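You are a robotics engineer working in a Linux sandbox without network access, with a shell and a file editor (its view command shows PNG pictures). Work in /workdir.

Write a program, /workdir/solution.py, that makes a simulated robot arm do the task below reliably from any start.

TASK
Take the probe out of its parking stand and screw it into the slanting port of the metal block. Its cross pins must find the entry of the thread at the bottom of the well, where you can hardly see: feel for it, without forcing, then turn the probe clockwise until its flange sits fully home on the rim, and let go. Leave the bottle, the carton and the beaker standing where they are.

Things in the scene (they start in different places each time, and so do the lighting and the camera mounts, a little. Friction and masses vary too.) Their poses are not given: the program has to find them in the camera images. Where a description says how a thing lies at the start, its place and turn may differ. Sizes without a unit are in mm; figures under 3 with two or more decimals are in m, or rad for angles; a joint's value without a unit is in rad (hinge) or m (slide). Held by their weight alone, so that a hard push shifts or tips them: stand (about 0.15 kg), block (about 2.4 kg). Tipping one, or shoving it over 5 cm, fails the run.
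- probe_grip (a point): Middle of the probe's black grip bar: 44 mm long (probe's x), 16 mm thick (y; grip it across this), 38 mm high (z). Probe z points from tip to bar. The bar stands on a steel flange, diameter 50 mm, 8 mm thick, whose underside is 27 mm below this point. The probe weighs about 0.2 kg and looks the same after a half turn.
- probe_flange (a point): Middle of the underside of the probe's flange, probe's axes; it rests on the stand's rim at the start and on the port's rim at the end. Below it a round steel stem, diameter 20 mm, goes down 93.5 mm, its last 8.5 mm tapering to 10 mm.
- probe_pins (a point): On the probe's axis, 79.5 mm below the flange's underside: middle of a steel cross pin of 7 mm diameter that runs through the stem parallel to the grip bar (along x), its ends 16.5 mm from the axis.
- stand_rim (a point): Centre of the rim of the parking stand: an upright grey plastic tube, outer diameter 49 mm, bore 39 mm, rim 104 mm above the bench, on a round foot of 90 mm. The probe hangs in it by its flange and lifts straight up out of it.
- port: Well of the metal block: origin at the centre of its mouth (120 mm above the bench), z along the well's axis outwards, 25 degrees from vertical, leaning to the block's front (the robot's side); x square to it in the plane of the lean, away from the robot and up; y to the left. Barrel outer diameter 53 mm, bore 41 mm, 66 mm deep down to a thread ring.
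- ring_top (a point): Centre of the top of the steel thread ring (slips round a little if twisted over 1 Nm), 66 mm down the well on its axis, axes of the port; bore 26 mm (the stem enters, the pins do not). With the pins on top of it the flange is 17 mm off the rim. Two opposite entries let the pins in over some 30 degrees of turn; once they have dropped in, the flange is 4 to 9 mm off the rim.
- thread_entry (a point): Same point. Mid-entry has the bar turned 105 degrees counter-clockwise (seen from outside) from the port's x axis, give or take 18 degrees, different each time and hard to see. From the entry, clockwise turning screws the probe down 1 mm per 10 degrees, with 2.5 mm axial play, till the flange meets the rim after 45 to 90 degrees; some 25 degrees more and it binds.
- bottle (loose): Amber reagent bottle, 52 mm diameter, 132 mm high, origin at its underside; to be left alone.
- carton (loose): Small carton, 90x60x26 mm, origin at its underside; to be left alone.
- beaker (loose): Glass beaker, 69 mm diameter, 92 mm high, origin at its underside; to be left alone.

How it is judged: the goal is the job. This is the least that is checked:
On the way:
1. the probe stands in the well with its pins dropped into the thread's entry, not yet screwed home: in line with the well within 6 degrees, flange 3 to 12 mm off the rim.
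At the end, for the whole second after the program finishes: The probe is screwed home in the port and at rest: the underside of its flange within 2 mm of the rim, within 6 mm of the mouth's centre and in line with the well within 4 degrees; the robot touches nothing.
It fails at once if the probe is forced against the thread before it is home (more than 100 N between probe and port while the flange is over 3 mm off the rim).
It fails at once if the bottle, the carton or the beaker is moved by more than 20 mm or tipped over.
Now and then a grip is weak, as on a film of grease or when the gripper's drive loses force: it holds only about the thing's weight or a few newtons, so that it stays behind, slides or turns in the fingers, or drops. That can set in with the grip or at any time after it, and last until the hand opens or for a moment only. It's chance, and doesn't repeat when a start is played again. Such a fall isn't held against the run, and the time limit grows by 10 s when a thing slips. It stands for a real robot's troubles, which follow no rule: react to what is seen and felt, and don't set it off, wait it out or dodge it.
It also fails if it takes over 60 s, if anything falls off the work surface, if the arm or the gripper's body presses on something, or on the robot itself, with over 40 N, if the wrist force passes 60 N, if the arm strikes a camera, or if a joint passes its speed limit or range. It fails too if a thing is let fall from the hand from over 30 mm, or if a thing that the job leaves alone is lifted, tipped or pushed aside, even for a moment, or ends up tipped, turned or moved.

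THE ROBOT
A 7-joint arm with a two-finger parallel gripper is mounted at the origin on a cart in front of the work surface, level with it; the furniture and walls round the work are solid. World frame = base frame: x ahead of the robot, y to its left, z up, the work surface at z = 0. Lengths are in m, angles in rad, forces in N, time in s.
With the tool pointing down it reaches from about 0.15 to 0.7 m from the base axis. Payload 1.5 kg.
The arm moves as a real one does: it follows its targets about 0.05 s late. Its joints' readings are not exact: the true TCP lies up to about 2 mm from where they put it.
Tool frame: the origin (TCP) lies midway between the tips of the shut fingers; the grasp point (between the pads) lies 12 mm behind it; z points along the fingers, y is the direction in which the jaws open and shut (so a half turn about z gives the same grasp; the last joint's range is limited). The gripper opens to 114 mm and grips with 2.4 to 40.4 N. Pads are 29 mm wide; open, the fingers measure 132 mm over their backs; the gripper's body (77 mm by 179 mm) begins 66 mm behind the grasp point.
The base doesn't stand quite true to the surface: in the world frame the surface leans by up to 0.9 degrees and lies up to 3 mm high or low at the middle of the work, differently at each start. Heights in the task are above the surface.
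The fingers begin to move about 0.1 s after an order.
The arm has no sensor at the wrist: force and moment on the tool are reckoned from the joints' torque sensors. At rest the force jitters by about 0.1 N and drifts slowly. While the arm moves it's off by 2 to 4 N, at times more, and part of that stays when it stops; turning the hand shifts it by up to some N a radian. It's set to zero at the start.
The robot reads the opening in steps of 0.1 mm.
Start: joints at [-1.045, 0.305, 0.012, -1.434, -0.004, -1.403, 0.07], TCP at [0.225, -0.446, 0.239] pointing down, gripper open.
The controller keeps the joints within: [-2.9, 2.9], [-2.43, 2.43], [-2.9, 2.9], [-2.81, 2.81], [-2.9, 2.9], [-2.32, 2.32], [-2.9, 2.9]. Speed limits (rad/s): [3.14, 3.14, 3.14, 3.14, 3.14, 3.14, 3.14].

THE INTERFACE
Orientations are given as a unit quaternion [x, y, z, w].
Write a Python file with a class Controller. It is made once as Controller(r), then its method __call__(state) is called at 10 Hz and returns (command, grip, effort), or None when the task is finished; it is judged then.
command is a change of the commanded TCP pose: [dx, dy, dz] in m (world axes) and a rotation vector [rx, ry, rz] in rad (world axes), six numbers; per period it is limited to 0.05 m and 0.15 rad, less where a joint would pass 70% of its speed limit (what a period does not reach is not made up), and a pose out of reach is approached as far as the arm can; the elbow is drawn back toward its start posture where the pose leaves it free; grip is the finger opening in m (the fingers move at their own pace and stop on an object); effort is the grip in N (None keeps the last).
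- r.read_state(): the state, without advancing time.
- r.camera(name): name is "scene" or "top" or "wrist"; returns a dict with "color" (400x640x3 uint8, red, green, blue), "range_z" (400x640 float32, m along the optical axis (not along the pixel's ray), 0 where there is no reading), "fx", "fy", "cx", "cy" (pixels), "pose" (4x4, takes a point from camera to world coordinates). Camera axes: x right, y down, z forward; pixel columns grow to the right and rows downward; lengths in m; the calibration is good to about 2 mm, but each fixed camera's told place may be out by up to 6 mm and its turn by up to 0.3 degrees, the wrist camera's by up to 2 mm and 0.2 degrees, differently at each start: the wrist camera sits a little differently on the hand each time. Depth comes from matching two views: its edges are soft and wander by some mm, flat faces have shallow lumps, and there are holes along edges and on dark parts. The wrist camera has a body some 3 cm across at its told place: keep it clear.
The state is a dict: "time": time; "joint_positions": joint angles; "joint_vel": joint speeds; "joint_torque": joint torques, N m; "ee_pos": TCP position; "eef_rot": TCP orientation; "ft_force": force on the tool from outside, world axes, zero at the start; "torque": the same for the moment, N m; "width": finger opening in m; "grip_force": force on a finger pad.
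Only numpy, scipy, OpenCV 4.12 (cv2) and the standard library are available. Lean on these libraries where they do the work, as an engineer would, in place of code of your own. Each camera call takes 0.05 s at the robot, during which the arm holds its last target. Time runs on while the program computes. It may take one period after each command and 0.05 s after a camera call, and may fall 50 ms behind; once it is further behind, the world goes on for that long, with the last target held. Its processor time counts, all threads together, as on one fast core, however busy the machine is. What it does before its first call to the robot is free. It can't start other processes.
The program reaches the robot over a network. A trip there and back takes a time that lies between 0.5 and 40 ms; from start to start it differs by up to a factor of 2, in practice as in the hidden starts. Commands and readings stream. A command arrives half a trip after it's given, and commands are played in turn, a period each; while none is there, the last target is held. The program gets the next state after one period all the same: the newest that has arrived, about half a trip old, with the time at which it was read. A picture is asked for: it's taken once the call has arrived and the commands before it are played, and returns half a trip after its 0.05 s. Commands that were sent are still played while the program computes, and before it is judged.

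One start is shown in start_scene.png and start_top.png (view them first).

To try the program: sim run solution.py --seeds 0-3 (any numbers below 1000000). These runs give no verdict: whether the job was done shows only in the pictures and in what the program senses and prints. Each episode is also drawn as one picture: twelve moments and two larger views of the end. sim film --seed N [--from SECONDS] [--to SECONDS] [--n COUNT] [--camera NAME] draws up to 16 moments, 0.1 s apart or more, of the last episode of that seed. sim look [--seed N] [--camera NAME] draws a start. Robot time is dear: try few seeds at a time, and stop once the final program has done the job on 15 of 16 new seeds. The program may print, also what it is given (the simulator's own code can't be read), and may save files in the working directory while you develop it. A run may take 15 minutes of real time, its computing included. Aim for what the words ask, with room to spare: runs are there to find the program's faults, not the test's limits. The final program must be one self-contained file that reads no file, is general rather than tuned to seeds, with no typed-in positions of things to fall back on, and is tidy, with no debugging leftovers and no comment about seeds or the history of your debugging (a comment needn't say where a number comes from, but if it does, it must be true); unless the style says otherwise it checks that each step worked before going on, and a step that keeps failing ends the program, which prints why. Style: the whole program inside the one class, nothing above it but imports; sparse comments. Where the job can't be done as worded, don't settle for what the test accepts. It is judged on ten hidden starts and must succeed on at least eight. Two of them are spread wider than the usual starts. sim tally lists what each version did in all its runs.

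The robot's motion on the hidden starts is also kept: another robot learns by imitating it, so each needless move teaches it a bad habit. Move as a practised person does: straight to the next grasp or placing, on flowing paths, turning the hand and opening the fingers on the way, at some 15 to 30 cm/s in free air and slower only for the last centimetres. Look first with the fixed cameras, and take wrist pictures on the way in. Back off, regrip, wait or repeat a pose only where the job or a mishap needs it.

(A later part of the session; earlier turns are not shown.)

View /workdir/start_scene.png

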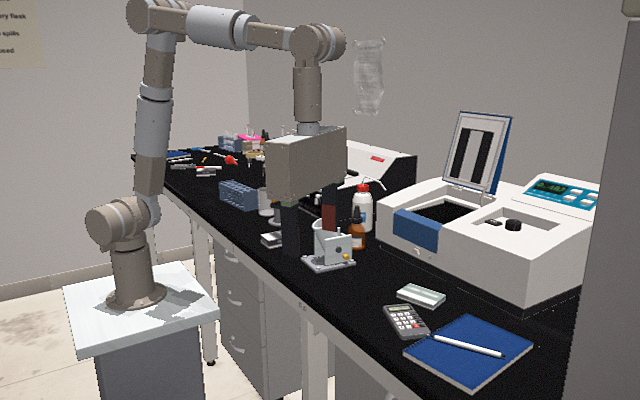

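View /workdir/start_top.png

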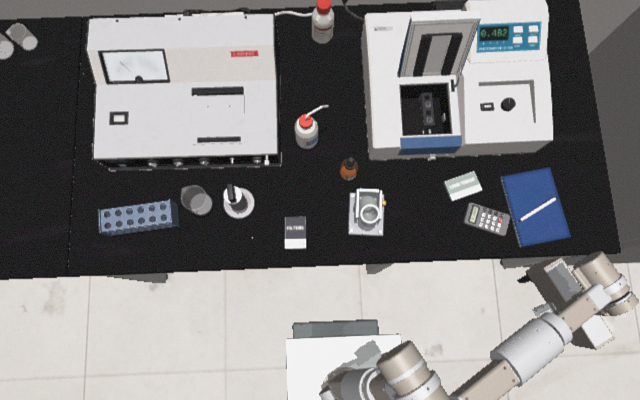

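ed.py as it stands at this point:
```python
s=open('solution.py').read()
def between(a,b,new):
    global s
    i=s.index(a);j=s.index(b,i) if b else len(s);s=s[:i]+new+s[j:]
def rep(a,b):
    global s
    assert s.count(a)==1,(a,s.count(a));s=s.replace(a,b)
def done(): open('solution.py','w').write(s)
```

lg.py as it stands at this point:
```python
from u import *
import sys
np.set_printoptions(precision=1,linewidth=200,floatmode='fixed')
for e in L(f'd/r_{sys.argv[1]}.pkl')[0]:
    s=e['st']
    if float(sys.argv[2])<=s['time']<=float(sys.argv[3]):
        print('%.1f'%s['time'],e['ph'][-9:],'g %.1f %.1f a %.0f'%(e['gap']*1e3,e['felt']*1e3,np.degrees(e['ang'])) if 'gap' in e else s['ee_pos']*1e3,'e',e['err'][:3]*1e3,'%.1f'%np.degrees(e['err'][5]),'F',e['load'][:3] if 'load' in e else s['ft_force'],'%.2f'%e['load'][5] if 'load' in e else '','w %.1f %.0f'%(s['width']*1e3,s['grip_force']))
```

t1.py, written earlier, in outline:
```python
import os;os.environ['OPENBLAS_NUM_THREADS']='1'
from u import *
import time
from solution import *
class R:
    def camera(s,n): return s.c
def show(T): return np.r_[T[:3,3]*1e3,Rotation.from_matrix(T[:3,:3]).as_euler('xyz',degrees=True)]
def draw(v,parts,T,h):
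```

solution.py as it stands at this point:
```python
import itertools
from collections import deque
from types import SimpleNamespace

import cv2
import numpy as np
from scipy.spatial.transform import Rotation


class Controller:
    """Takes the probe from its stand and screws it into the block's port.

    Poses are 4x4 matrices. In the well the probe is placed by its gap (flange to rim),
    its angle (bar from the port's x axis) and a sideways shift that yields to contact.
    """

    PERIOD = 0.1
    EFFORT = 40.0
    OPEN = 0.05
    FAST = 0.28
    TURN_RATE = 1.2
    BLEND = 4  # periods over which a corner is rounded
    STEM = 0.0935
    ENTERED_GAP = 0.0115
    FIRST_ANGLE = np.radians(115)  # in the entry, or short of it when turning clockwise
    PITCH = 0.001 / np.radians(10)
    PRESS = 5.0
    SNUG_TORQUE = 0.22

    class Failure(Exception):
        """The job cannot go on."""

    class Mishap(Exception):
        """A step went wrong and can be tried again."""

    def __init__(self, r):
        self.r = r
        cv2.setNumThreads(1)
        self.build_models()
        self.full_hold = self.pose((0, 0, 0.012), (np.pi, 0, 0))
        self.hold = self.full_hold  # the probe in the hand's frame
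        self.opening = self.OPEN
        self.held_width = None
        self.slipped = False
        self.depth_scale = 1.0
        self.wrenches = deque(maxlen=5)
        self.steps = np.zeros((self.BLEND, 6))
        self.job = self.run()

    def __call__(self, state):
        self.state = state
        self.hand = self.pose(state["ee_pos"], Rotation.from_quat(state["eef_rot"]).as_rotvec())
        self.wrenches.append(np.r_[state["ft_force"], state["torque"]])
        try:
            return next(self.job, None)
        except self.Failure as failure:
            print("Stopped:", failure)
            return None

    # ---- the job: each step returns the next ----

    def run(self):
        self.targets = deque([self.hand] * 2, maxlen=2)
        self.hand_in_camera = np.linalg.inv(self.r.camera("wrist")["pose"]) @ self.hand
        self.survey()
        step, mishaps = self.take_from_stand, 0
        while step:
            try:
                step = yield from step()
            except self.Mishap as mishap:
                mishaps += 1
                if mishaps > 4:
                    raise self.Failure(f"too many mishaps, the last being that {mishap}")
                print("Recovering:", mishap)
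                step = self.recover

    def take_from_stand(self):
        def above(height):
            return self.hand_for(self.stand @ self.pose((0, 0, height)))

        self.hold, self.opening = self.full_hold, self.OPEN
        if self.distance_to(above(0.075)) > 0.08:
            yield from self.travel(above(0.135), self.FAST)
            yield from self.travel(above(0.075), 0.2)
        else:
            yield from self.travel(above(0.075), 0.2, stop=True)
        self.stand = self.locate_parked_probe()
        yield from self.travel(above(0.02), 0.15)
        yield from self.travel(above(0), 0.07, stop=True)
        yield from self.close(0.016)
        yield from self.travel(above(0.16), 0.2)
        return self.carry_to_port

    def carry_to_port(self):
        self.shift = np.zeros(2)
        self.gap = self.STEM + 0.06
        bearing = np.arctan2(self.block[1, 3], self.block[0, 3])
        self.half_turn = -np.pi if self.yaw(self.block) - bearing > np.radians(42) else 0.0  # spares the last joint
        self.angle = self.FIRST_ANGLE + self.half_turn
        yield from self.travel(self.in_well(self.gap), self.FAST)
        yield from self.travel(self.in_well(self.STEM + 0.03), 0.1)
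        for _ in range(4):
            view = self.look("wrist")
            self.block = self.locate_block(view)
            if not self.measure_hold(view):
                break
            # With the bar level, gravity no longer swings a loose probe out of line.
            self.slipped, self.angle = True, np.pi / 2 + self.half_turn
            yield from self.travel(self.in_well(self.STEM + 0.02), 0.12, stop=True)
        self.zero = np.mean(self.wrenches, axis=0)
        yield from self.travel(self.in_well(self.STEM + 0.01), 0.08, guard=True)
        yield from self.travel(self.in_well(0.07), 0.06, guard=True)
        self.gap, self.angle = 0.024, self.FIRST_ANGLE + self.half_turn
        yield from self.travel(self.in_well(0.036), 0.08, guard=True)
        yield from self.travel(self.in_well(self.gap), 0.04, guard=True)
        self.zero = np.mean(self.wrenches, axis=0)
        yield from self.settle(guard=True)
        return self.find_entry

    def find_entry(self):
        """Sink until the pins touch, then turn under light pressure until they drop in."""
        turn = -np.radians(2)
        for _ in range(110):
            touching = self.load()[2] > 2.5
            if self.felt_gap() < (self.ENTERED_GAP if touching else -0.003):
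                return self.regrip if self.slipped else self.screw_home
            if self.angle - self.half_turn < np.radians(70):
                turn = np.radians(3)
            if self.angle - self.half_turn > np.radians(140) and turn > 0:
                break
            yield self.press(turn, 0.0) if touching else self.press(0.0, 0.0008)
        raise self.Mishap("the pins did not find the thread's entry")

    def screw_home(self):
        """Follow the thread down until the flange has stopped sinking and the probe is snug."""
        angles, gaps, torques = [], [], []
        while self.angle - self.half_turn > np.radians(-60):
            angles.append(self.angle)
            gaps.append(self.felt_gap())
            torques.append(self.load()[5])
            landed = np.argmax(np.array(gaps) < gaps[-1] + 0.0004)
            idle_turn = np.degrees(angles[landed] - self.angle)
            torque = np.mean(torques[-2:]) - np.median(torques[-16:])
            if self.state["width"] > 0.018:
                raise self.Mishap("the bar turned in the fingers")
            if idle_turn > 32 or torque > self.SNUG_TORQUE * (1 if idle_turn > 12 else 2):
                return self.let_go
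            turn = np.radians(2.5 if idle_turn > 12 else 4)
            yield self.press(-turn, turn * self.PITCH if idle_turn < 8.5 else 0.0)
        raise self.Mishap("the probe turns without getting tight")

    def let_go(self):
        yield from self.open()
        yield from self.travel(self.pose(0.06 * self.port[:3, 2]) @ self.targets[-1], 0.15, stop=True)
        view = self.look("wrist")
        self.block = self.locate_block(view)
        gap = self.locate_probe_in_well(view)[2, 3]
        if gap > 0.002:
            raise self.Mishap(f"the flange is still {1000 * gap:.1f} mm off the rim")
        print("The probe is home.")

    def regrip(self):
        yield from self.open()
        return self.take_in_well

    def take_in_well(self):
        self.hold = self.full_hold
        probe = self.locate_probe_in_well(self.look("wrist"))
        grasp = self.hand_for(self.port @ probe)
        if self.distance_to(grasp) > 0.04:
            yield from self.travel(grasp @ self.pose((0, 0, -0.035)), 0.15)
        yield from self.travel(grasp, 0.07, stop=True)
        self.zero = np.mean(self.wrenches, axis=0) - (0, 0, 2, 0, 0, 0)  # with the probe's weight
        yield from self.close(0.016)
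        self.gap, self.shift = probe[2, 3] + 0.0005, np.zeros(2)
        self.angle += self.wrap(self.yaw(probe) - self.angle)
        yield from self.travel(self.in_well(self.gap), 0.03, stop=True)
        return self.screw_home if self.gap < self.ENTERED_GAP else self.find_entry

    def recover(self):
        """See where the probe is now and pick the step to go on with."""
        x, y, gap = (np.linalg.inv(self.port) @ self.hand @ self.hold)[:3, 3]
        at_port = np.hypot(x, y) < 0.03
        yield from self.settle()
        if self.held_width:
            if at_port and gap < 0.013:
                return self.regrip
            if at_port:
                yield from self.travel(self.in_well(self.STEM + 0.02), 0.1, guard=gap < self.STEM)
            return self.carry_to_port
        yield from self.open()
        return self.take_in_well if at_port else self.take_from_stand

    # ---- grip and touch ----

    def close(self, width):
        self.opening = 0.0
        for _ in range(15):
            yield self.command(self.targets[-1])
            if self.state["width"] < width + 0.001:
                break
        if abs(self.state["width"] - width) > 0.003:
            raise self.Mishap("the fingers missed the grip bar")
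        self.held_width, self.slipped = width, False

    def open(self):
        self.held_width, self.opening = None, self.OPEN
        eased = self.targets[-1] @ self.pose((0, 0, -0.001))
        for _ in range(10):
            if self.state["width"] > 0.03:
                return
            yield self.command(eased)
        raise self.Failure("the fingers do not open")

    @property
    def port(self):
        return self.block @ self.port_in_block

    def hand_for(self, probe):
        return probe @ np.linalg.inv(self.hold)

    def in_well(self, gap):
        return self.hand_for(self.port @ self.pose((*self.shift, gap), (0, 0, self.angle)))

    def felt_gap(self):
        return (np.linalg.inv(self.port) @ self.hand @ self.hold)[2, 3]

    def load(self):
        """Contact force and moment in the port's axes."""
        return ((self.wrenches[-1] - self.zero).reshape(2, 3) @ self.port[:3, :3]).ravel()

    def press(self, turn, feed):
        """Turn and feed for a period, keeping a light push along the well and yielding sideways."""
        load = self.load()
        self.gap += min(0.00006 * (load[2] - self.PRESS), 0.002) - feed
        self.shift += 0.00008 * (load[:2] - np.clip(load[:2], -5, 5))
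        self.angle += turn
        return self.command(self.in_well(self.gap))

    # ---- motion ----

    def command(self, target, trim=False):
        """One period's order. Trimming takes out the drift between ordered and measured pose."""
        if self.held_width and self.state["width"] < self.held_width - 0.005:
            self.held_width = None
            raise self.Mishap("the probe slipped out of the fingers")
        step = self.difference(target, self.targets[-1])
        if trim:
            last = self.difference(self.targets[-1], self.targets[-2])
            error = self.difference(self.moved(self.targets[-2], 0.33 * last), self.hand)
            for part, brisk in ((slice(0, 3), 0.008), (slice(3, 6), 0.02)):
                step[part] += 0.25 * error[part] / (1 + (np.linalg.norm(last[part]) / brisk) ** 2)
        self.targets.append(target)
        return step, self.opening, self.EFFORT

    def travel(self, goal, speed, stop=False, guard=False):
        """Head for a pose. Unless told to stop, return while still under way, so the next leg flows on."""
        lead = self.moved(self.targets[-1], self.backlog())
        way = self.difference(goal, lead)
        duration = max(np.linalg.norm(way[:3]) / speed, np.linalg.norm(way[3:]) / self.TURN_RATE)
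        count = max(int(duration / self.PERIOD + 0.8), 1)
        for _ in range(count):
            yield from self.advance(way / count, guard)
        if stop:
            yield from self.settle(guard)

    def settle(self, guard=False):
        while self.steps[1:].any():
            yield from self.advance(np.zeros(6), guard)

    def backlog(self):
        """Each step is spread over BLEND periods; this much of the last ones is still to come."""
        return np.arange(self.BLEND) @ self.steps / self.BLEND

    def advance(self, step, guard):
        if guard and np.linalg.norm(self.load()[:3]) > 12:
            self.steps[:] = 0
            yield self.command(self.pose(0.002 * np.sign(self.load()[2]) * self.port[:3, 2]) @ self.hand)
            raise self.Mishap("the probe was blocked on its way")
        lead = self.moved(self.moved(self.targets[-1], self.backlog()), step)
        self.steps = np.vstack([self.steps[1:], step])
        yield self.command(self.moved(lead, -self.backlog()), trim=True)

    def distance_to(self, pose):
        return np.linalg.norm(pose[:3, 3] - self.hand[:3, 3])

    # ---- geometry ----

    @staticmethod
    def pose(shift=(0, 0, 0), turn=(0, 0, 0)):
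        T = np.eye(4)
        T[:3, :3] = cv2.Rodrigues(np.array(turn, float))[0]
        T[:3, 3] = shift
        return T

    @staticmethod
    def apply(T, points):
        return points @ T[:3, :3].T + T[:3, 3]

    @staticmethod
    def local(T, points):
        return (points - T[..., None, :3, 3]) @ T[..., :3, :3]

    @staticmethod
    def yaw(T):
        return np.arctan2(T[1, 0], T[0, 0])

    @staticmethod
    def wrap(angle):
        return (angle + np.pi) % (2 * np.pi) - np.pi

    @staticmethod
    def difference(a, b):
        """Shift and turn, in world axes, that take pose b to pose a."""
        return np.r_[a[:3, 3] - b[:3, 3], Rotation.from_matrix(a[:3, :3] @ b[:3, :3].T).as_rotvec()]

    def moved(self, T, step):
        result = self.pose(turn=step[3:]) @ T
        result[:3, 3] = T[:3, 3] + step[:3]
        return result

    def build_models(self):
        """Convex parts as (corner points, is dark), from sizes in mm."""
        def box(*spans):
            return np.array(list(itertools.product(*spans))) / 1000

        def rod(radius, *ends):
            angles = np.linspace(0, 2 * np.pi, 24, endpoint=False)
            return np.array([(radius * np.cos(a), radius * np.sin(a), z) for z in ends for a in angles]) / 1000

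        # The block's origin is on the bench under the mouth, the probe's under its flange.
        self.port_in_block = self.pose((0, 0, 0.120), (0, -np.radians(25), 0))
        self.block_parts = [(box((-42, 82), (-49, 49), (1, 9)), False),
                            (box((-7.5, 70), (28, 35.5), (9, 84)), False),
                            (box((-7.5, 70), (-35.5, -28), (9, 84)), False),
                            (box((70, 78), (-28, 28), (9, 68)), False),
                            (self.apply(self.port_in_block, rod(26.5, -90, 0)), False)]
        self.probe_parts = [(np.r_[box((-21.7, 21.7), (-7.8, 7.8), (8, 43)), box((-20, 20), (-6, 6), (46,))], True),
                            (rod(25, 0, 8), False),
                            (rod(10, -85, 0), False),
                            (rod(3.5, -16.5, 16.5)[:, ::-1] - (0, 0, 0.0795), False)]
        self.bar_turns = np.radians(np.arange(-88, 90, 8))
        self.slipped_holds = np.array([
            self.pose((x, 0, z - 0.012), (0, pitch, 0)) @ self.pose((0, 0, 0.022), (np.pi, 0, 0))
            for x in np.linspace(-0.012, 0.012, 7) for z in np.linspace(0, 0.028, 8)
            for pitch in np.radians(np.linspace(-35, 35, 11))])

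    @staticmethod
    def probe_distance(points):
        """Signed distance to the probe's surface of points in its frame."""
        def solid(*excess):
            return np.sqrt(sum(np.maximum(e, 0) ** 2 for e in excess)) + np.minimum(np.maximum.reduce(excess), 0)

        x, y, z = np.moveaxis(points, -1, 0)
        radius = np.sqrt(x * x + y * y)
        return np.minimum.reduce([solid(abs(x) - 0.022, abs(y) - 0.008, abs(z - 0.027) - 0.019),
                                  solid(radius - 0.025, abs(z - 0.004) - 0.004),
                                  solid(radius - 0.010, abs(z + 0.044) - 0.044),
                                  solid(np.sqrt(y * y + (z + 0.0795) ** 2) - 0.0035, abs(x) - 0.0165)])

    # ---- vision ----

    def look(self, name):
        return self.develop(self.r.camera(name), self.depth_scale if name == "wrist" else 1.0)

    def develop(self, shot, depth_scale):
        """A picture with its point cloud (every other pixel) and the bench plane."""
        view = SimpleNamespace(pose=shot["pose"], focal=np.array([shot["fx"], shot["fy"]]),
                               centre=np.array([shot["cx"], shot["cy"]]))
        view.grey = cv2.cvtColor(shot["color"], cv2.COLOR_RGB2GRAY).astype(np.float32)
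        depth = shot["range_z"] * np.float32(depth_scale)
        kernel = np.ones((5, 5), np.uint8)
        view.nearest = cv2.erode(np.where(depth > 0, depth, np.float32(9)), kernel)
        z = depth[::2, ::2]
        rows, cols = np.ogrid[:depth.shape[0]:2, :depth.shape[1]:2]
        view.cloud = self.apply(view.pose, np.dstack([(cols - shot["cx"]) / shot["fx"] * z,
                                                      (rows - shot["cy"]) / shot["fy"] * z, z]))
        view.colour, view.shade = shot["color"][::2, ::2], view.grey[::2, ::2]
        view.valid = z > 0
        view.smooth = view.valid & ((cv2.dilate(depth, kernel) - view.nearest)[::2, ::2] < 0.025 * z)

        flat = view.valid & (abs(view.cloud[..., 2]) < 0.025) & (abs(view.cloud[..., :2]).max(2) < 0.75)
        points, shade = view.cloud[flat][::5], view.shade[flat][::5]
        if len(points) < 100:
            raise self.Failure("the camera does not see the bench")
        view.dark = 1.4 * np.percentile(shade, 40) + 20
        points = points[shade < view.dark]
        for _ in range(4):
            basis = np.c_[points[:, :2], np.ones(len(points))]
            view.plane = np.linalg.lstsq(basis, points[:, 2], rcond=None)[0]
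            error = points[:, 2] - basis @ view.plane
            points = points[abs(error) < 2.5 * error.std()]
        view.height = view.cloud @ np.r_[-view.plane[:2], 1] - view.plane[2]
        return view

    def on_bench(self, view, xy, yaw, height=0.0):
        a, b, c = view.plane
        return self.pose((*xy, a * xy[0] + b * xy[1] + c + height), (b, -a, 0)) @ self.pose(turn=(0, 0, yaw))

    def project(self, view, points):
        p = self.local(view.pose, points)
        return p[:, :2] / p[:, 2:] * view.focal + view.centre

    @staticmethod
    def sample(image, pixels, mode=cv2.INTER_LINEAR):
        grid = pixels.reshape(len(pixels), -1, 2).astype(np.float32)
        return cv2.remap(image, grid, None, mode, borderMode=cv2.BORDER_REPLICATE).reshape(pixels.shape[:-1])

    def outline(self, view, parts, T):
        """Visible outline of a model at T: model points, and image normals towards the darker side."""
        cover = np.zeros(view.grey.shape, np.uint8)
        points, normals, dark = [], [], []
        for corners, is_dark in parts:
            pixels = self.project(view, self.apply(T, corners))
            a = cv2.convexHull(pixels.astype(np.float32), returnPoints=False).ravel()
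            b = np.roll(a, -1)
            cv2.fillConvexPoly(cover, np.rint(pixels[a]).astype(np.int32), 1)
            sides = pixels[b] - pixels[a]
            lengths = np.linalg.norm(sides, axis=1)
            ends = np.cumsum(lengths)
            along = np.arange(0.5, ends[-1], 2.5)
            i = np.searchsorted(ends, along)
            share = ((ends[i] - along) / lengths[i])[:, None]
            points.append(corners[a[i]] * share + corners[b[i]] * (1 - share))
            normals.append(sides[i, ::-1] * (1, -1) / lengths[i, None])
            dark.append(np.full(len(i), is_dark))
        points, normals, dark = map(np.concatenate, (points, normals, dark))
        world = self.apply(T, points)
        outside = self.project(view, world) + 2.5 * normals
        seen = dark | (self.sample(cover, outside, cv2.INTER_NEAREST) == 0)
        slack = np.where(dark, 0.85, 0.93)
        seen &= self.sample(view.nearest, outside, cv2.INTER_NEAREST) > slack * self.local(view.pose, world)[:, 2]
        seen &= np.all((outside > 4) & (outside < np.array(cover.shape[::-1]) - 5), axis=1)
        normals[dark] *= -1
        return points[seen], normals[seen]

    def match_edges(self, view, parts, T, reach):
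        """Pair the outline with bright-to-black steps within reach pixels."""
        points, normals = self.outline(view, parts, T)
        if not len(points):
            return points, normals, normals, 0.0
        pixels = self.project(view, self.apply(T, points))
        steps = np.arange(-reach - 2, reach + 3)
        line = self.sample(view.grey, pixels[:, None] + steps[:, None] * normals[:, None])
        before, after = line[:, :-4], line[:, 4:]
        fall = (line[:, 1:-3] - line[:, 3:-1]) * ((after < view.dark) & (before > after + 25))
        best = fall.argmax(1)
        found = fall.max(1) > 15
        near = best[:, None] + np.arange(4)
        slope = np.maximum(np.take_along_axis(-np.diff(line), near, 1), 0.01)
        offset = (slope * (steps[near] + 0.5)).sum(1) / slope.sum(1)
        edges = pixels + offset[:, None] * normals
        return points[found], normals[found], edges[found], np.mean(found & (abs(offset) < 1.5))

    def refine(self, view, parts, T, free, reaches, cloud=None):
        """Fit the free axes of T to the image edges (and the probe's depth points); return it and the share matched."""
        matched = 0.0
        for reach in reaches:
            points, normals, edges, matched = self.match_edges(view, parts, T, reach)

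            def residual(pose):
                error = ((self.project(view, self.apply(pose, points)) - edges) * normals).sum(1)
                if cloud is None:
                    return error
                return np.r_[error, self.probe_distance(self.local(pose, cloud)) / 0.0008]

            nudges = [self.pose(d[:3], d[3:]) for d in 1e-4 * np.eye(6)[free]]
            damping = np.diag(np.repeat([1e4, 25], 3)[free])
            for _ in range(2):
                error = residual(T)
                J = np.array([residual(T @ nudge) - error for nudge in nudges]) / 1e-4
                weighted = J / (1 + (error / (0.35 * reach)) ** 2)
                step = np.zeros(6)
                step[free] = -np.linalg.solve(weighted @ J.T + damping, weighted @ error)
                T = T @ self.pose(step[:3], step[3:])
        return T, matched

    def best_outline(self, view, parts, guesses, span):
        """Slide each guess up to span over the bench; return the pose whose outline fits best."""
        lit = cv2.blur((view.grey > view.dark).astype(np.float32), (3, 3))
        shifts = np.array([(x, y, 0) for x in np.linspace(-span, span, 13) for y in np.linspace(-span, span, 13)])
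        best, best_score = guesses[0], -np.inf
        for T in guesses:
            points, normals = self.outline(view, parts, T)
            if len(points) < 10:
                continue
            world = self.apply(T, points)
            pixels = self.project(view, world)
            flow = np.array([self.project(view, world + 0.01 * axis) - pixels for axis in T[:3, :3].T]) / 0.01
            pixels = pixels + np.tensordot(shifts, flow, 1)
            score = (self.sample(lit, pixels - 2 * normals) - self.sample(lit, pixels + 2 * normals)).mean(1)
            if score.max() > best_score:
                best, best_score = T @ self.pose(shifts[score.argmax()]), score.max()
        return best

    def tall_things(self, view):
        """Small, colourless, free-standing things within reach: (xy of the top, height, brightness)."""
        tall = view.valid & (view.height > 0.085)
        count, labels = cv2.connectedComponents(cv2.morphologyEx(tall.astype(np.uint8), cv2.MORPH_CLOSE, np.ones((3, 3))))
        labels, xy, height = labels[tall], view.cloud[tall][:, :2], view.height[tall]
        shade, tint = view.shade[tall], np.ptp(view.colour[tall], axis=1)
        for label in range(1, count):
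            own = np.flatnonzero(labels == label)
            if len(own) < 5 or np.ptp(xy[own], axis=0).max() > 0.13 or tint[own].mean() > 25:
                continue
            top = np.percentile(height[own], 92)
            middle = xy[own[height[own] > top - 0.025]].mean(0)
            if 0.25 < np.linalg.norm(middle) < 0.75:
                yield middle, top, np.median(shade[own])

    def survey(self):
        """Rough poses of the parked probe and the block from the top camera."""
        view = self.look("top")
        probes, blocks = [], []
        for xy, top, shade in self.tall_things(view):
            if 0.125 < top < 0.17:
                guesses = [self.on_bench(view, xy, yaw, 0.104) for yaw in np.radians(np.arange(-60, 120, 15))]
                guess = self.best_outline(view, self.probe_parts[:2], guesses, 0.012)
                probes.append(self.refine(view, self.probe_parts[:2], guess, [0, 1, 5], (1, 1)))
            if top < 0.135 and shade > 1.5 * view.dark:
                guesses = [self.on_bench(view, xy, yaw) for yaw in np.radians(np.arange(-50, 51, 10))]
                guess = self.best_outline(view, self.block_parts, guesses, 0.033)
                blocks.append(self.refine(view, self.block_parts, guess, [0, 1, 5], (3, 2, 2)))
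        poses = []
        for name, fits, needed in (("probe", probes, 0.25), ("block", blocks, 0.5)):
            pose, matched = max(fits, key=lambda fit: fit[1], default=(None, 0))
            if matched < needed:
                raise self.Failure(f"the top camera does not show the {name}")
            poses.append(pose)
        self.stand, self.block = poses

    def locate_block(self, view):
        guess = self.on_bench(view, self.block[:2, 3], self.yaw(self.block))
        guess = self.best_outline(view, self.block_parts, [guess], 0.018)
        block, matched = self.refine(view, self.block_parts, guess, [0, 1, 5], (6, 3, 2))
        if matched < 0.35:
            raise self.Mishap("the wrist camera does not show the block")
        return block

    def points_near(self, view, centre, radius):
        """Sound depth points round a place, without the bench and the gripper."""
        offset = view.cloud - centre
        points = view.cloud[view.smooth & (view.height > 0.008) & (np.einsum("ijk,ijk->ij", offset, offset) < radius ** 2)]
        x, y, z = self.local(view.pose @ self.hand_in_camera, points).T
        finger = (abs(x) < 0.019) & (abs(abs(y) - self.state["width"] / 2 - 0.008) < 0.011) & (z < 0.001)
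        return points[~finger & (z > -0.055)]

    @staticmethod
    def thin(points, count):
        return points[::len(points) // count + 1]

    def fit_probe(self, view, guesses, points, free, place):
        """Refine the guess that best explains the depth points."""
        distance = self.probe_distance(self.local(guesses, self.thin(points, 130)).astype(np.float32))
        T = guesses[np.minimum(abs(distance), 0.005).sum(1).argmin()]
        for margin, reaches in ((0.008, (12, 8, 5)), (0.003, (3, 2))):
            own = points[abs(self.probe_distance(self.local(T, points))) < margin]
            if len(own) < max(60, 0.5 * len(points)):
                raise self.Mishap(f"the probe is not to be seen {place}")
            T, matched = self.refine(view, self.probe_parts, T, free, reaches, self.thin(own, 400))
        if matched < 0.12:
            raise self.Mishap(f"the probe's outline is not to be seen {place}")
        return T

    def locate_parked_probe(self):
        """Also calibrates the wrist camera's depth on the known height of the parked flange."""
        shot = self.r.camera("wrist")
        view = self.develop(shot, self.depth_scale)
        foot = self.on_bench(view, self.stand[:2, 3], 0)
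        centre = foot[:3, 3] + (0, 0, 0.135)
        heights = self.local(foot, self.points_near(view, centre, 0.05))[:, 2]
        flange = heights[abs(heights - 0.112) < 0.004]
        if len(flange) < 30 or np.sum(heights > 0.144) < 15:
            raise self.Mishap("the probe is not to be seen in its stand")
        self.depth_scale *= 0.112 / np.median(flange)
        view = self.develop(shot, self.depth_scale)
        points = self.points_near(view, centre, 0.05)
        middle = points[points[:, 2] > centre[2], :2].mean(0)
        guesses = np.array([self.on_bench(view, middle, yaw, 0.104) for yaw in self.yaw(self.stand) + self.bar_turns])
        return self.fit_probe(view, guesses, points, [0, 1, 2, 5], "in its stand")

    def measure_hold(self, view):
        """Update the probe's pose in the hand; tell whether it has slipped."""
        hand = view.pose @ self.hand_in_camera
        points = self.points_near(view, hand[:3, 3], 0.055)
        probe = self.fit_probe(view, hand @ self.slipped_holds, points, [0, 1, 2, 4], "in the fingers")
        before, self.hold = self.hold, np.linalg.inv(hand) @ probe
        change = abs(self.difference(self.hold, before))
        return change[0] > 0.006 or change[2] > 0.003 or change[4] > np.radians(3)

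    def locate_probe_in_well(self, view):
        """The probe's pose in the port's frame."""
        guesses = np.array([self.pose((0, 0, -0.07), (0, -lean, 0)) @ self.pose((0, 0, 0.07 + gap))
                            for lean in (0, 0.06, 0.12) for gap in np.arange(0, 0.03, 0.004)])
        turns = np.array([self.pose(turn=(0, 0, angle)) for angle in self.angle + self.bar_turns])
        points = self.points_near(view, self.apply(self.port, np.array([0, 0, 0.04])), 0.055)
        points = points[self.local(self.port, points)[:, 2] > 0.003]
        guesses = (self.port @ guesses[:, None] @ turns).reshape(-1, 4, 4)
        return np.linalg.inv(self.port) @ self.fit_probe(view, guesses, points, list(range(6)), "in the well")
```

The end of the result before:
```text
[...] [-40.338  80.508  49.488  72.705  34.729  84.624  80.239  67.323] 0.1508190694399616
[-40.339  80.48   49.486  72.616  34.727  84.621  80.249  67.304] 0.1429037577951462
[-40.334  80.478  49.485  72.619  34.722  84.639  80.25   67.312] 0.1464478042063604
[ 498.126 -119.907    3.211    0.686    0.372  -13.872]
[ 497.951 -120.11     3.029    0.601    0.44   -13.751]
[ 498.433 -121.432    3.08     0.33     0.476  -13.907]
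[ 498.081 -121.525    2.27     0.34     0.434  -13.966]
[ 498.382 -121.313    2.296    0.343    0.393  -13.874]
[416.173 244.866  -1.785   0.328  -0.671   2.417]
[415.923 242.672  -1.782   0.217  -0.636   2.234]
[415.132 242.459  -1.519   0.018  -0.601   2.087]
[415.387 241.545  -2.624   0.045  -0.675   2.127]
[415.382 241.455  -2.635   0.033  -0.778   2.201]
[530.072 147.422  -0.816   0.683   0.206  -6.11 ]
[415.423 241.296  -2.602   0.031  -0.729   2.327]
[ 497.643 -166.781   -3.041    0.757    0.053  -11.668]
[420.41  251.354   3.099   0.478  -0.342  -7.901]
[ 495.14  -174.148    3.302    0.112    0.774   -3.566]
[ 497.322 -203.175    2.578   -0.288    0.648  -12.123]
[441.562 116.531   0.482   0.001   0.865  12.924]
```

```bash
cd /workdir; cat > e2.py <<'E'
from ed import *
rep("(-42, 82), (-49, 49)","(-40.3, 80.5), (-49.5, 49.5)")
rep("(-7.5, 70), (28, 35.5), (9, 84)","(-6, 72.6), (28, 34.7), (9, 84.6)")
rep("(-7.5, 70), (-35.5, -28), (9, 84)","(-6, 72.6), (-34.7, -28), (9, 84.6)")
rep("(70, 78), (-28, 28), (9, 68)","(72, 80.2), (-28, 28), (9, 67.3)")
rep("TURN_RATE = 1.2","TURN_RATE = 1.1")
rep("np.radians(42)","np.radians(33)")
rep("    SNUG_TORQUE = 0.22\n","    SCREW_RATE = np.radians(38)\n    SNUG_LAG = np.radians(0.5)  # the wrist gives about 2.5 degrees per N m\n")
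between("    def screw_home","    def regrip",'''    def screw_home(self):
        """Follow the thread until the flange has landed and the binding thread holds the wrist back."""
        turn = self.SCREW_RATE * self.PERIOD
        gaps, lags, torques = [], [], []
        while self.angle - self.half_turn > np.radians(-70):
            felt = self.felt_pose()
            gaps.append(felt[2, 3])
            lags.append(self.yaw(felt) + self.SCREW_RATE * self.state["time"])
            torques.append(self.load()[5])
            landed = np.argmax(np.array(gaps) < np.median(gaps[-5:]) + 0.0003)
            idle_turn = np.degrees(turn * (len(gaps) - 1 - landed))
            lag = self.wrap(lags[-1] - lags[min(landed + 3, len(lags) - 1)])
            torque = np.mean(torques[-2:]) - np.median(torques[-16:])
            if self.state["width"] > 0.0175:
                raise self.Mishap("the bar turned in the fingers")
            if lag > self.SNUG_LAG * (1 if idle_turn > 25 else 2.2) or torque > 0.6 or idle_turn > 65:
                return self.let_go
            yield self.press(-turn, turn * self.PITCH if idle_turn < 12 else 0.0)
        raise self.Mishap("the probe turns without getting tight")

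    def let_go(self):
        yield from self.open()
        yield from self.travel(self.pose(0.06 * self.port[:3, 2]) @ self.targets[-1], 0.15, stop=True)
        view = self.look("wrist")
        self.block = self.locate_block(view)
        probe = self.locate_probe_in_well(view)
        if probe[2, 3] > 0.0018 or np.hypot(*probe[:2, 3]) > 0.0045 or probe[2, 2] < np.cos(np.radians(3)):
            raise self.Mishap("the flange does not sit squarely on the rim")
        print("The probe is home.")

''')
between("    def felt_gap","    def load",'''    def felt_pose(self):
        """The probe in the port's frame, going by the arm's readings."""
        return np.linalg.inv(self.port) @ self.hand @ self.hold

''')
rep("self.felt_gap()","self.felt_pose()[2, 3]")
rep("(np.linalg.inv(self.port) @ self.hand @ self.hold)[:3, 3]","self.felt_pose()[:3, 3]")
rep("np.clip(load[:2], -5, 5))","np.clip(load[:2], -5, 5)) - 0.1 * self.felt_pose()[:2, 3]")
rep("keeping a light push along the well and yielding sideways","pushing lightly and keeping centred unless pushed aside")
rep("        duration = max(","""        turn = np.linalg.norm(way[3:])
        if turn > 2 and way[5] * (self.yaw(goal) - self.yaw(lead)) < 0:
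            way[3:] *= 1 - 2 * np.pi / turn  # the short way round would pass the last joint's stop
        duration = max(""")
done()
E
python3 e2.py; sed -i 's/s.felt_gap()/s.felt_pose()[2,3]/' wrap.txt; ./go 6; ./go 0; ./go 8-11
```

```text
seed 6: ran (16.62 s)
  peaks (forces smoothed over 0.04 s; joint_speed as a share of its limit): {'wrist_N': 9.13, 'joint_speed': 0.64}
  printed:
    tag 0.23956
      block [495.2, -174.2, 3.3, 0.1, 0.8, -3.5] m 0.99
      hold [1.3, 0.4, 10.5, 180.0, -0.1, 0.0] False m 0.43
      block [495.7, -173.4, 3.4, 0.3, 0.9, -5.7] m 0.93
      well [-2.4, -0.8, 0.4, 0.0, 0.1, 20.4] m 0.55
    The probe is home.
    0.0 take_from_stand | 3.9 close | 4.4 take_from_stand | 5.2 carry_to_port [103.2 115] | 9.8 find_entry [24.9 115] | 11.6 screw_home [6.5 111] | 14.2 open [0.5 16] | 14.5 let_go [-1.2 16] | 15.2  [60.7 16]
    scale 1.0007 Mz 0.89 q7 2.48 stand [485.0, 163.2, 108.9, -0.3, 0.8, -33.2] cpu 0.055
1 run
seed 0: ran (16.98 s)
  peaks (forces smoothed over 0.04 s; joint_speed as a share of its limit): {'wrist_N': 10.09, 'joint_speed': 0.54}
  printed:
    tag 0.24067
      block [498.4, -121.6, 1.7, 0.3, 0.4, -13.8] m 0.99
      hold [2.2, 0.2, 9.6, 180.0, 0.3, 0.0] False m 0.46
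      block [498.4, -119.6, 1.3, 0.7, 0.4, -14.8] m 0.98
      well [-0.1, -0.1, 0.3, -0.4, 0.5, -13.1] m 0.48
    The probe is home.
    0.0 take_from_stand | 4.4 close | 4.9 take_from_stand | 5.7 carry_to_port [134.4 115] | 9.6 find_entry [24.6 115] | 11.2 screw_home [9.2 109] | 14.6 open [0.3 -16] | 14.9 let_go [0.2 -16] | 15.6  [61.0 -16]
    scale 0.9984 Mz 0.17 q7 1.92 stand [491.8, 303.3, 110.0, 0.6, 0.0, 33.5] cpu 0.054
1 run
seed 8: ran (17.13 s)
  peaks (forces smoothed over 0.04 s; joint_speed as a share of its limit): {'wrist_N': 7.52, 'joint_speed': 0.61}
  printed:
    tag 0.22287
      block [463.6, -128.8, 0.7, 0.2, 0.3, 8.2] m 0.99
      hold [1.4, -0.9, 9.8, 180.0, 0.2, 0.0] False m 0.53
      block [462.7, -128.1, 0.9, 0.2, 0.5, 8.3] m 0.97
      well [1.2, 0.5, 0.4, -0.0, -0.1, -6.8] m 0.48
    The probe is home.
    0.0 take_from_stand | 3.7 close | 4.2 take_from_stand | 5.0 carry_to_port [83.3 115] | 10.0 find_entry [24.9 115] | 11.5 screw_home [9.4 111] | 14.8 open [0.7 -10] | 15.1 let_go [-0.5 -10] | 15.8  [60.0 -10]
    scale 1.0000 Mz 0.23 q7 2.76 stand [434.9, 119.4, 105.3, -0.5, 0.4, -34.0] cpu 0.048
seed 9: ran (19.77 s)
  peaks (forces smoothed over 0.04 s; joint_speed as a share of its limit): {'wrist_N': 21.85, 'joint_speed': 0.37}
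  printed:
    tag 0.22847
      block [506.6, 181.3, -0.9, -0.2, 0.8, 8.0] m 0.98
      hold [-0.1, 0.5, 10.0, 180.0, 0.4, 0.0] False m 0.42
    Recovering: the probe was blocked on its way
      block [506.5, 181.2, -0.9, -0.2, 0.7, 7.9] m 0.97
      hold [-0.1, 0.5, 10.0, 180.0, 0.3, 0.0] False m 0.40
    Recovering: the probe was blocked on its way
      block [514.1, 184.3, -1.0, -0.2, 0.8, 3.9] m 0.90
      hold [-0.1, 0.5, 10.1, 180.0, 0.3, 0.0] False m 0.40
    Recovering: the wrist camera does not show the block
    Recovering: the probe's outline is not to be seen in the well
    Stopped: too many mishaps, the last being that the probe's outline is not to be seen in the well
    0.0 take_from_stand | 3.0 close | 3.5 take_from_stand | 4.3 carry_to_port [122.4 115] | 8.1 recover [79.4 115] | 8.4 carry_to_port [92.4 115] | 10.1 recover [78.4 115] | 10.4 carry_to_port [89.7 115] | 12.9 find_entry [24.6 115] | 14.5 screw_home [7.3 111] | 17.2 open [0.9 12] | 17.5 let_go [-0.1 12] | 18.2  [58.6 12]
    scale 1.0045 Mz 0.71 q7 1.51 stand [481.5, -118.7, 105.6, -0.6, 0.5, -28.4] cpu 0.088
seed 10: ran (16.23 s)
  peaks (forces smoothed over 0.04 s; joint_speed as a share of its limit): {'wrist_N': 8.43, 'joint_speed': 0.7}
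  printed:
    tag 0.24372
      block [515.4, -171.5, -1.3, 0.3, 0.9, -9.8] m 0.99
      hold [1.5, -1.5, 10.7, 180.0, 0.4, 0.0] False m 0.52
      block [516.1, -168.6, -1.0, 0.4, 0.9, -10.0] m 0.93
      well [0.2, 0.7, 0.2, 0.0, 0.3, 11.3] m 0.49
    The probe is home.
    0.0 take_from_stand | 4.2 close | 4.7 take_from_stand | 5.5 carry_to_port [115.3 115] | 9.5 find_entry [24.9 115] | 11.1 screw_home [7.3 111] | 13.9 open [0.5 9] | 14.2 let_go [0.0 9] | 14.9  [59.7 9]
    scale 1.0077 Mz 0.90 q7 2.22 stand [513.9, 245.6, 106.2, 0.5, 0.7, 13.0] cpu 0.050
seed 11: ran (16.63 s)
  peaks (forces smoothed over 0.04 s; joint_speed as a share of its limit): {'wrist_N': 10.33, 'joint_speed': 0.59}
  printed:
    tag 0.20958
      block [450.4, -176.9, -2.0, -0.1, -0.4, -13.3] m 0.99
      hold [2.3, 0.4, 9.7, 180.0, 0.6, 0.0] False m 0.46
      block [447.2, -175.9, -3.0, -0.2, -0.1, -13.6] m 0.97
      well [1.5, 0.9, 0.4, -0.0, 0.8, -7.0] m 0.49
    The probe is home.
    0.0 take_from_stand | 3.9 close | 4.4 take_from_stand | 5.2 carry_to_port [102.1 115] | 9.5 find_entry [25.1 115] | 11.0 screw_home [9.2 111] | 14.3 open [0.7 -10] | 14.6 let_go [0.4 -10] | 15.3  [60.3 -10]
    scale 1.0021 Mz 0.27 q7 2.19 stand [476.1, 159.5, 100.5, -0.5, -0.1, 0.7] cpu 0.059
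4 run
```

```bash
cd /workdir; python3 lg.py 0.22847 6.8 12.6; python3 lg.py 0.22847 16 17.7;python3 lg.py 0.23956 13.2 14.6; python3 lg.py 0.24372 13.2 14.2; cat > t5.py <<'E'
from t1 import *
import sys
for t in sys.argv[1:]:
    log,pics,x=L(f'd/r_{t}.pkl');C.stand,C.block,C.hand_in_camera,C.depth_scale=x['stand'],x['block'],x['hic'],x['scale']
    for _,r.c,C.state in pics[3:]:
        v=C.look('wrist');print(C.state['time'],v.dark)
        try: C.block=C.locate_block(v)
        except Exception as e: print(e)
        draw(v,C.block_parts,C.block,130)
save('a.png',3)
E
python3 t5.py 0.22847
```

View /workdir/a.png

```text
6.8 y_to_port g 153.5 154.1 a 115 e [ 0.8  4.9 -2.5] 3.0 F [-3.9 -0.5 -3.5]  w 15.8 40
6.9 y_to_port g 153.5 152.4 a 115 e [ 2.0  3.0 -5.9] 1.9 F [-2.9 -0.3 -3.4]  w 15.8 40
7.0 y_to_port g 153.5 143.8 a 115 e [ 2.9  1.1 -7.9] 0.8 F [-1.3  0.8  0.1] -0.12 w 15.8 40
7.2 y_to_port g 153.5 134.0 a 115 e [ 1.3 -0.1 -7.7] -0.4 F [1.0 0.0 0.3] -0.01 w 15.8 40
7.3 y_to_port g 153.5 123.9 a 115 e [ 0.9  1.3 -5.3] -0.1 F [ 0.4  0.4 -0.2] 0.06 w 15.8 40
7.4 y_to_port g 153.5 115.3 a 115 e [-0.6  2.5 -3.9] 0.1 F [0.4 0.5 0.2] -0.01 w 15.8 40
7.5 y_to_port g 153.5 108.6 a 115 e [-1.3  3.9 -2.8] 0.3 F [-0.6 -0.2  0.4] -0.06 w 15.8 40
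7.6 y_to_port g 153.5 103.1 a 115 e [-0.9  3.8 -2.8] 0.3 F [ 0.7 -0.8  0.1] 0.06 w 15.8 40
7.7 y_to_port g 153.5 97.9 a 115 e [ 0.2  1.3 -2.9] -0.0 F [1.3 0.6 0.6] 0.10 w 15.8 40
7.8 y_to_port g 153.5 92.7 a 115 e [ 1.5 -1.1 -2.8] -0.3 F [-1.0 -0.6 -0.2] -0.09 w 15.8 40
7.9 y_to_port g 153.5 87.4 a 115 e [ 2.2 -3.6 -3.0] -0.6 F [-0.1  0.5 -0.8] -0.05 w 15.8 40
8.0 y_to_port g 24.0 82.7 a 115 e [ 2.2 -3.5 -3.9] -0.4 F [-1.6  0.7 11.9] -0.04 w 15.8 40
8.1 recover g 24.0 79.4 a 115 e [-3.1  1.7  4.4] 0.2 F [ 1.0  1.8 -3.3] -0.02 w 15.8 40
8.2 recover g 24.0 81.2 a 115 e [-0.5  5.0  6.5] 0.3 F [-1.4  1.0  1.0] -0.15 w 15.8 40
8.3 recover g 24.0 84.5 a 115 e [0.3 0.2 8.2] -0.0 F [-0.1 -0.4 -2.2] 0.03 w 15.8 40
8.4 y_to_port g 153.5 92.4 a 115 e [-0.4 -4.5  6.9] -0.4 F [-0.4  2.2 -0.9] -0.05 w 15.8 40
8.5 y_to_port g 153.5 102.6 a 115 e [-2.9 -3.1  8.1] -0.3 F [-0.3  0.4 -0.8] -0.06 w 15.8 40
8.6 y_to_port g 153.5 116.2 a 115 e [-4.9 -0.4  8.7] 0.1 F [ 1.0  1.8 -0.3] 0.04 w 15.8 40
8.7 y_to_port g 153.5 130.3 a 115 e [-4.4  2.3  4.4] 0.4 F [ 1.0 -0.4  0.7] 0.07 w 15.8 40
8.8 y_to_port g 153.5 139.1 a 115 e [-2.8  2.0  0.9] 0.3 F [-0.2  0.9  0.5] -0.08 w 15.8 40
8.9 y_to_port g 153.5 142.2 a 115 e [ 0.0 -0.2 -4.1] -0.0 F [ 1.6 -0.7 -0.6] 0.12 w 15.8 40
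9.1 y_to_port g 153.5 140.2 a 115 e [  2.5  -4.5 -11.2] -0.5 F [-1.2  0.3  3.1] -0.06 w 15.8 40
9.2 y_to_port g 153.5 130.3 a 115 e [ 1.7 -3.8 -9.7] -0.4 F [0.2 0.9 0.3] 0.02 w 15.8 40
9.3 y_to_port g 153.5 120.1 a 115 e [ 1.4 -1.0 -6.8] -0.1 F [-1.1 -0.2  0.5] -0.08 w 15.8 40
9.4 y_to_port g 153.5 111.7 a 115 e [ 0.9  1.1 -4.6] 0.2 F [-0.5  0.1 -0.5] -0.05 w 15.8 40
9.5 y_to_port g 153.5 104.8 a 115 e [ 0.5  2.5 -3.8] 0.3 F [ 0.8 -1.2  0.3] 0.10 w 15.8 40
9.6 y_to_port g 153.5 98.6 a 115 e [ 0.7  2.8 -3.3] 0.3 F [-0.3 -0.4  1.4] -0.03 w 15.8 40
9.7 y_to_port g 153.5 92.9 a 115 e [ 1.3  1.2 -3.1] 0.1 F [-0.3 -0.5  0.6] -0.02 w 15.8 40
9.8 y_to_port g 153.5 87.5 a 115 e [ 2.0 -1.4 -3.1] -0.2 F [-0.8  0.3  0.7] -0.10 w 15.8 40
9.9 y_to_port g 24.0 82.9 a 115 e [ 3.0 -3.9 -3.8] -0.6 F [-0.0 -2.4 10.6] 0.13 w 15.8 40
10.0 y_to_port g 24.0 80.8 a 115 e [ 2.8 -4.2 -8.1] -1.0 F [-4.2 -0.3 24.1] -0.01 w 15.8 40
10.1 recover g 24.0 78.4 a 115 e [-5.2 -2.4  2.4] 0.4 F [ 2.5 -0.8  4.5] -0.09 w 15.8 40
10.2 recover g 24.0 80.8 a 115 e [ 2.3 -1.0  6.0] -0.1 F [-4.3  0.1  0.6] 0.11 w 15.8 40
10.3 recover g 24.0 83.1 a 115 e [ 1.0 -0.9  8.5] -0.5 F [-1.0  0.3 -1.0] -0.02 w 15.8 40
10.4 y_to_port g 153.5 89.7 a 115 e [-0.8 -0.4  8.9] -0.2 F [-0.2 -1.2 -1.7] 0.01 w 15.8 40
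10.5 y_to_port g 153.5 100.6 a 115 e [-3.7  0.0  9.6] 0.1 F [-1.0  0.1 -2.0] -0.07 w 15.8 40
10.6 y_to_port g 153.5 114.9 a 115 e [-5.4  1.4  9.8] 0.4 F [-0.3 -0.5 -0.3] -0.02 w 15.8 40
10.7 y_to_port g 153.5 129.5 a 115 e [-4.2  2.7  5.4] 0.5 F [-0.3 -0.4 -0.6] -0.02 w 15.8 40
10.8 y_to_port g 153.5 138.6 a 115 e [-2.6  2.4  1.6] 0.3 F [ 0.7 -0.7  1.3] 0.09 w 15.8 40
10.9 y_to_port g 153.5 145.1 a 115 e [-0.1  0.8 -3.6] -0.0 F [0.3 0.4 0.4] -0.00 w 15.8 40
11.0 y_to_port g 153.5 143.1 a 115 e [  2.6  -1.8 -10.7] -0.6 F [-0.7 -1.1  1.1] 0.06 w 15.8 40
11.1 y_to_port g 153.5 133.2 a 115 e [ 2.0 -1.2 -9.9] -0.7 F [-1.1 -0.2  1.3] -0.07 w 15.8 40
11.2 y_to_port g 153.5 122.5 a 115 e [ 2.4  0.7 -7.0] -0.8 F [-0.1 -0.9  1.1] 0.03 w 15.8 40
11.3 y_to_port g 153.5 113.4 a 115 e [ 2.0  1.6 -5.0] -0.7 F [-0.6 -0.2 -0.2] -0.03 w 15.8 40
11.4 y_to_port g 153.5 105.9 a 115 e [ 1.6  0.7 -4.4] -0.5 F [-0.0  1.0  0.6] -0.03 w 15.8 40
11.5 y_to_port g 153.5 99.3 a 115 e [ 1.7 -0.6 -3.8] -0.4 F [ 0.0 -0.8  0.5] -0.00 w 15.8 40
11.6 y_to_port g 153.5 93.3 a 115 e [ 2.0 -2.0 -3.3] -0.3 F [-0.1  0.4  0.7] 0.02 w 15.8 40
11.7 y_to_port g 153.5 87.7 a 115 e [ 2.0 -1.0 -3.2] -0.1 F [-2.9 -0.9 -0.0] -0.25 w 15.8 40
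11.8 y_to_port g 24.0 82.0 a 115 e [ 1.8 -0.1 -3.1] -0.0 F [-1.1 -1.2 -0.6] -0.06 w 15.8 40
11.9 y_to_port g 24.0 76.3 a 115 e [ 1.8  0.3 -3.4] 0.0 F [ 1.0 -0.5  0.2] 0.11 w 15.8 40
12.0 y_to_port g 24.0 70.3 a 115 e [ 1.8  0.4 -3.6] 0.0 F [-1.2 -1.3  0.7] -0.06 w 15.8 40
12.1 y_to_port g 24.0 64.0 a 115 e [ 1.8  0.5 -3.7] 0.0 F [0.8 1.1 1.2] 0.05 w 15.8 40
12.2 y_to_port g 24.0 57.4 a 115 e [ 1.9  0.5 -3.9] 0.0 F [ 1.0  0.2 -0.6] 0.09 w 15.8 40
12.3 y_to_port g 24.0 50.6 a 115 e [ 1.9  0.4 -3.9] 0.0 F [-0.5  0.1  1.6] -0.03 w 15.8 40
12.4 y_to_port g 24.0 44.0 a 115 e [ 1.8  0.3 -3.4] 0.0 F [ 0.6 -0.5  0.3] 0.08 w 15.8 40
12.5 y_to_port g 24.0 38.1 a 115 e [ 1.5  0.4 -3.0] 0.0 F [-0.1 -1.3 -0.9] 0.02 w 15.8 40
16.0 crew_home g 1.4 1.9 a 54 e [1.4 0.7 0.5] -2.6 F [-0.3  1.4  5.2] 0.02 w 15.8 40
16.1 crew_home g 0.9 1.5 a 50 e [1.4 0.8 0.5] -2.6 F [-0.4  1.5  4.4] 0.01 w 15.8 40
16.2 crew_home g 0.6 1.1 a 47 e [1.4 0.9 0.5] -2.6 F [-0.0  1.2  5.2] 0.08 w 15.8 40
16.3 crew_home g 0.4 1.0 a 43 e [1.6 0.7 0.3] -2.8 F [1.4 0.3 8.1] 0.25 w 15.8 40
16.4 crew_home g 0.2 0.9 a 39 e [1.5 0.2 0.1] -3.2 F [0.2 2.8 7.9] 0.04 w 15.8 40
16.5 crew_home g 0.0 0.9 a 35 e [ 1.4 -0.4 -0.2] -3.2 F [0.0 0.3 8.5] 0.32 w 15.8 40
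16.6 crew_home g 0.3 0.9 a 31 e [ 1.2 -0.7 -0.5] -3.2 F [ 0.2  1.7 10.4] 0.23 w 15.8 40
16.7 crew_home g 0.6 0.9 a 28 e [ 0.9 -0.9 -0.3] -3.3 F [1.3 0.7 9.3] 0.34 w 15.8 40
16.8 crew_home g 0.7 0.9 a 24 e [ 0.8 -1.0 -0.0] -3.3 F [1.2 1.0 7.2] 0.36 w 15.8 40
16.9 crew_home g 0.8 0.9 a 20 e [ 0.7 -0.9  0.1] -3.3 F [3.0 1.7 5.6] 0.25 w 15.8 40
17.0 crew_home g 0.8 0.9 a 16 e [ 0.7 -0.4  0.1] -3.3 F [0.6 1.6 5.4] 0.30 w 15.8 40
17.1 crew_home g 0.8 0.9 a 12 e [0.6 0.1 0.1] -3.4 F [1.5 0.4 4.6] 0.47 w 15.8 40
17.2 t_go/open g 0.8 0.9 a 12 e [0.6 0.1 0.1] -3.6 F [1.8 0.9 5.7] 0.57 w 15.8 40
17.3 t_go/open g 0.8 0.9 a 12 e [ 0.2 -0.1  1.1] -1.4 F [2.1 0.7 3.5] 0.71 w 15.8 40
17.4 t_go/open g 0.8 0.5 a 12 e [1.0 0.8 1.9] -0.3 F [2.6 0.9 2.5] 0.34 w 20.4 0
17.5 let_go g 0.8 -0.1 a 12 e [0.5 0.7 2.3] 0.0 F [2.8 0.5 2.7] 0.31 w 30.8 0
17.6 let_go g 0.8 1.0 a 12 e [-0.8  0.3  4.6] 0.0 F [2.9 0.8 2.1] 0.33 w 42.0 0
13.2 crew_home g -0.3 0.9 a 50 e [2.7 3.1 0.1] -2.2 F [-0.4  1.7  7.4] 0.44 w 15.8 40
13.3 crew_home g -0.5 0.8 a 47 e [3.1 3.3 0.1] -2.7 F [-1.8  1.8  8.4] 0.30 w 15.8 40
13.4 crew_home g -0.6 0.8 a 43 e [3.6 3.6 0.1] -2.7 F [-2.2  3.6  9.4] 0.41 w 15.8 40
13.5 crew_home g -0.7 0.8 a 39 e [3.9 4.0 0.1] -2.6 F [-2.3  1.9 10.3] 0.39 w 15.8 40
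13.6 crew_home g -0.3 0.8 a 35 e [4.2 4.5 0.1] -2.6 F [-1.4  2.9 10.6] 0.62 w 15.8 40
13.7 crew_home g -0.2 0.9 a 31 e [4.3 5.0 0.5] -2.5 F [-1.9  3.7  7.6] 0.54 w 15.8 40
13.8 crew_home g -0.1 0.9 a 28 e [4.5 5.3 0.7] -2.5 F [-2.2  2.8  7.0] 0.50 w 15.8 40
13.9 crew_home g 0.1 0.9 a 24 e [4.8 5.3 1.0] -2.5 F [-2.9  3.1  7.0] 0.42 w 15.8 40
14.0 crew_home g 0.2 0.9 a 20 e [5.1 5.0 1.2] -2.6 F [-3.4  2.9  6.9] 0.47 w 15.8 40
14.1 crew_home g 0.3 0.9 a 16 e [5.3 5.1 1.5] -2.8 F [-2.9  2.5  6.5] 0.75 w 15.8 40
14.2 t_go/open g 0.3 0.5 a 16 e [4.7 4.6 1.7] -3.2 F [-3.1  2.4  4.9] 0.81 w 15.8 40
14.3 t_go/open g 0.3 0.3 a 16 e [3.8 4.3 2.6] -1.1 F [-1.7  4.5  2.8] 0.89 w 15.8 40
14.4 t_go/open g 0.3 -0.1 a 16 e [2.2 2.1 2.4] 0.1 F [-2.0  3.5  1.6] 0.38 w 21.2 0
14.5 let_go g 0.3 -1.2 a 16 e [-0.5 -3.9  2.6] 0.0 F [-0.9  4.4  1.0] 0.51 w 31.7 0
13.3 crew_home g -0.4 0.5 a 28 e [ 1.0 -0.1 -0.8] -2.7 F [-1.4  0.8  7.3] 0.28 w 15.8 40
13.4 crew_home g -0.3 0.5 a 24 e [ 0.5  0.0 -0.8] -2.7 F [-1.1  0.3  6.7] 0.29 w 15.8 40
13.5 crew_home g -0.1 0.5 a 20 e [ 0.3 -0.1 -0.8] -2.7 F [-0.3  0.6  8.6] 0.39 w 15.8 40
13.6 crew_home g 0.1 0.5 a 16 e [ 0.1 -0.6 -0.6] -2.8 F [-0.5  1.0  8.3] 0.38 w 15.8 40
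13.7 crew_home g 0.2 0.6 a 12 e [-0.1 -1.4 -0.5] -2.9 F [-1.3  1.3  7.2] 0.24 w 15.8 40
13.8 crew_home g 0.3 0.5 a 9 e [-0.4 -2.1 -0.4] -3.1 F [-0.3  1.2  6.6] 0.58 w 15.8 40
13.9 t_go/open g 0.3 0.5 a 9 e [-0.6 -2.6 -0.3] -3.5 F [-1.5  1.8  5.6] 0.55 w 15.8 40
14.0 t_go/open g 0.3 0.5 a 9 e [-1.0 -2.7  0.7] -1.4 F [0.5 2.0 5.1] 0.90 w 15.8 40
14.1 t_go/open g 0.3 0.3 a 9 e [ 0.3 -0.5  1.3] -0.3 F [-2.5 -0.9  1.2] 0.06 w 21.2 0
14.2 let_go g 0.3 0.0 a 9 e [1.2 2.4 1.8] 0.5 F [-1.9  0.5 -0.2] 0.08 w 31.7 0
7.0083 57.8
8.8917 57.8
10.8667 57.8
18.2417 70.399994
the wrist camera does not show the block
18.2417 70.399994
the wrist camera does not show the block
18.2417 70.399994
the wrist camera does not show the block
```

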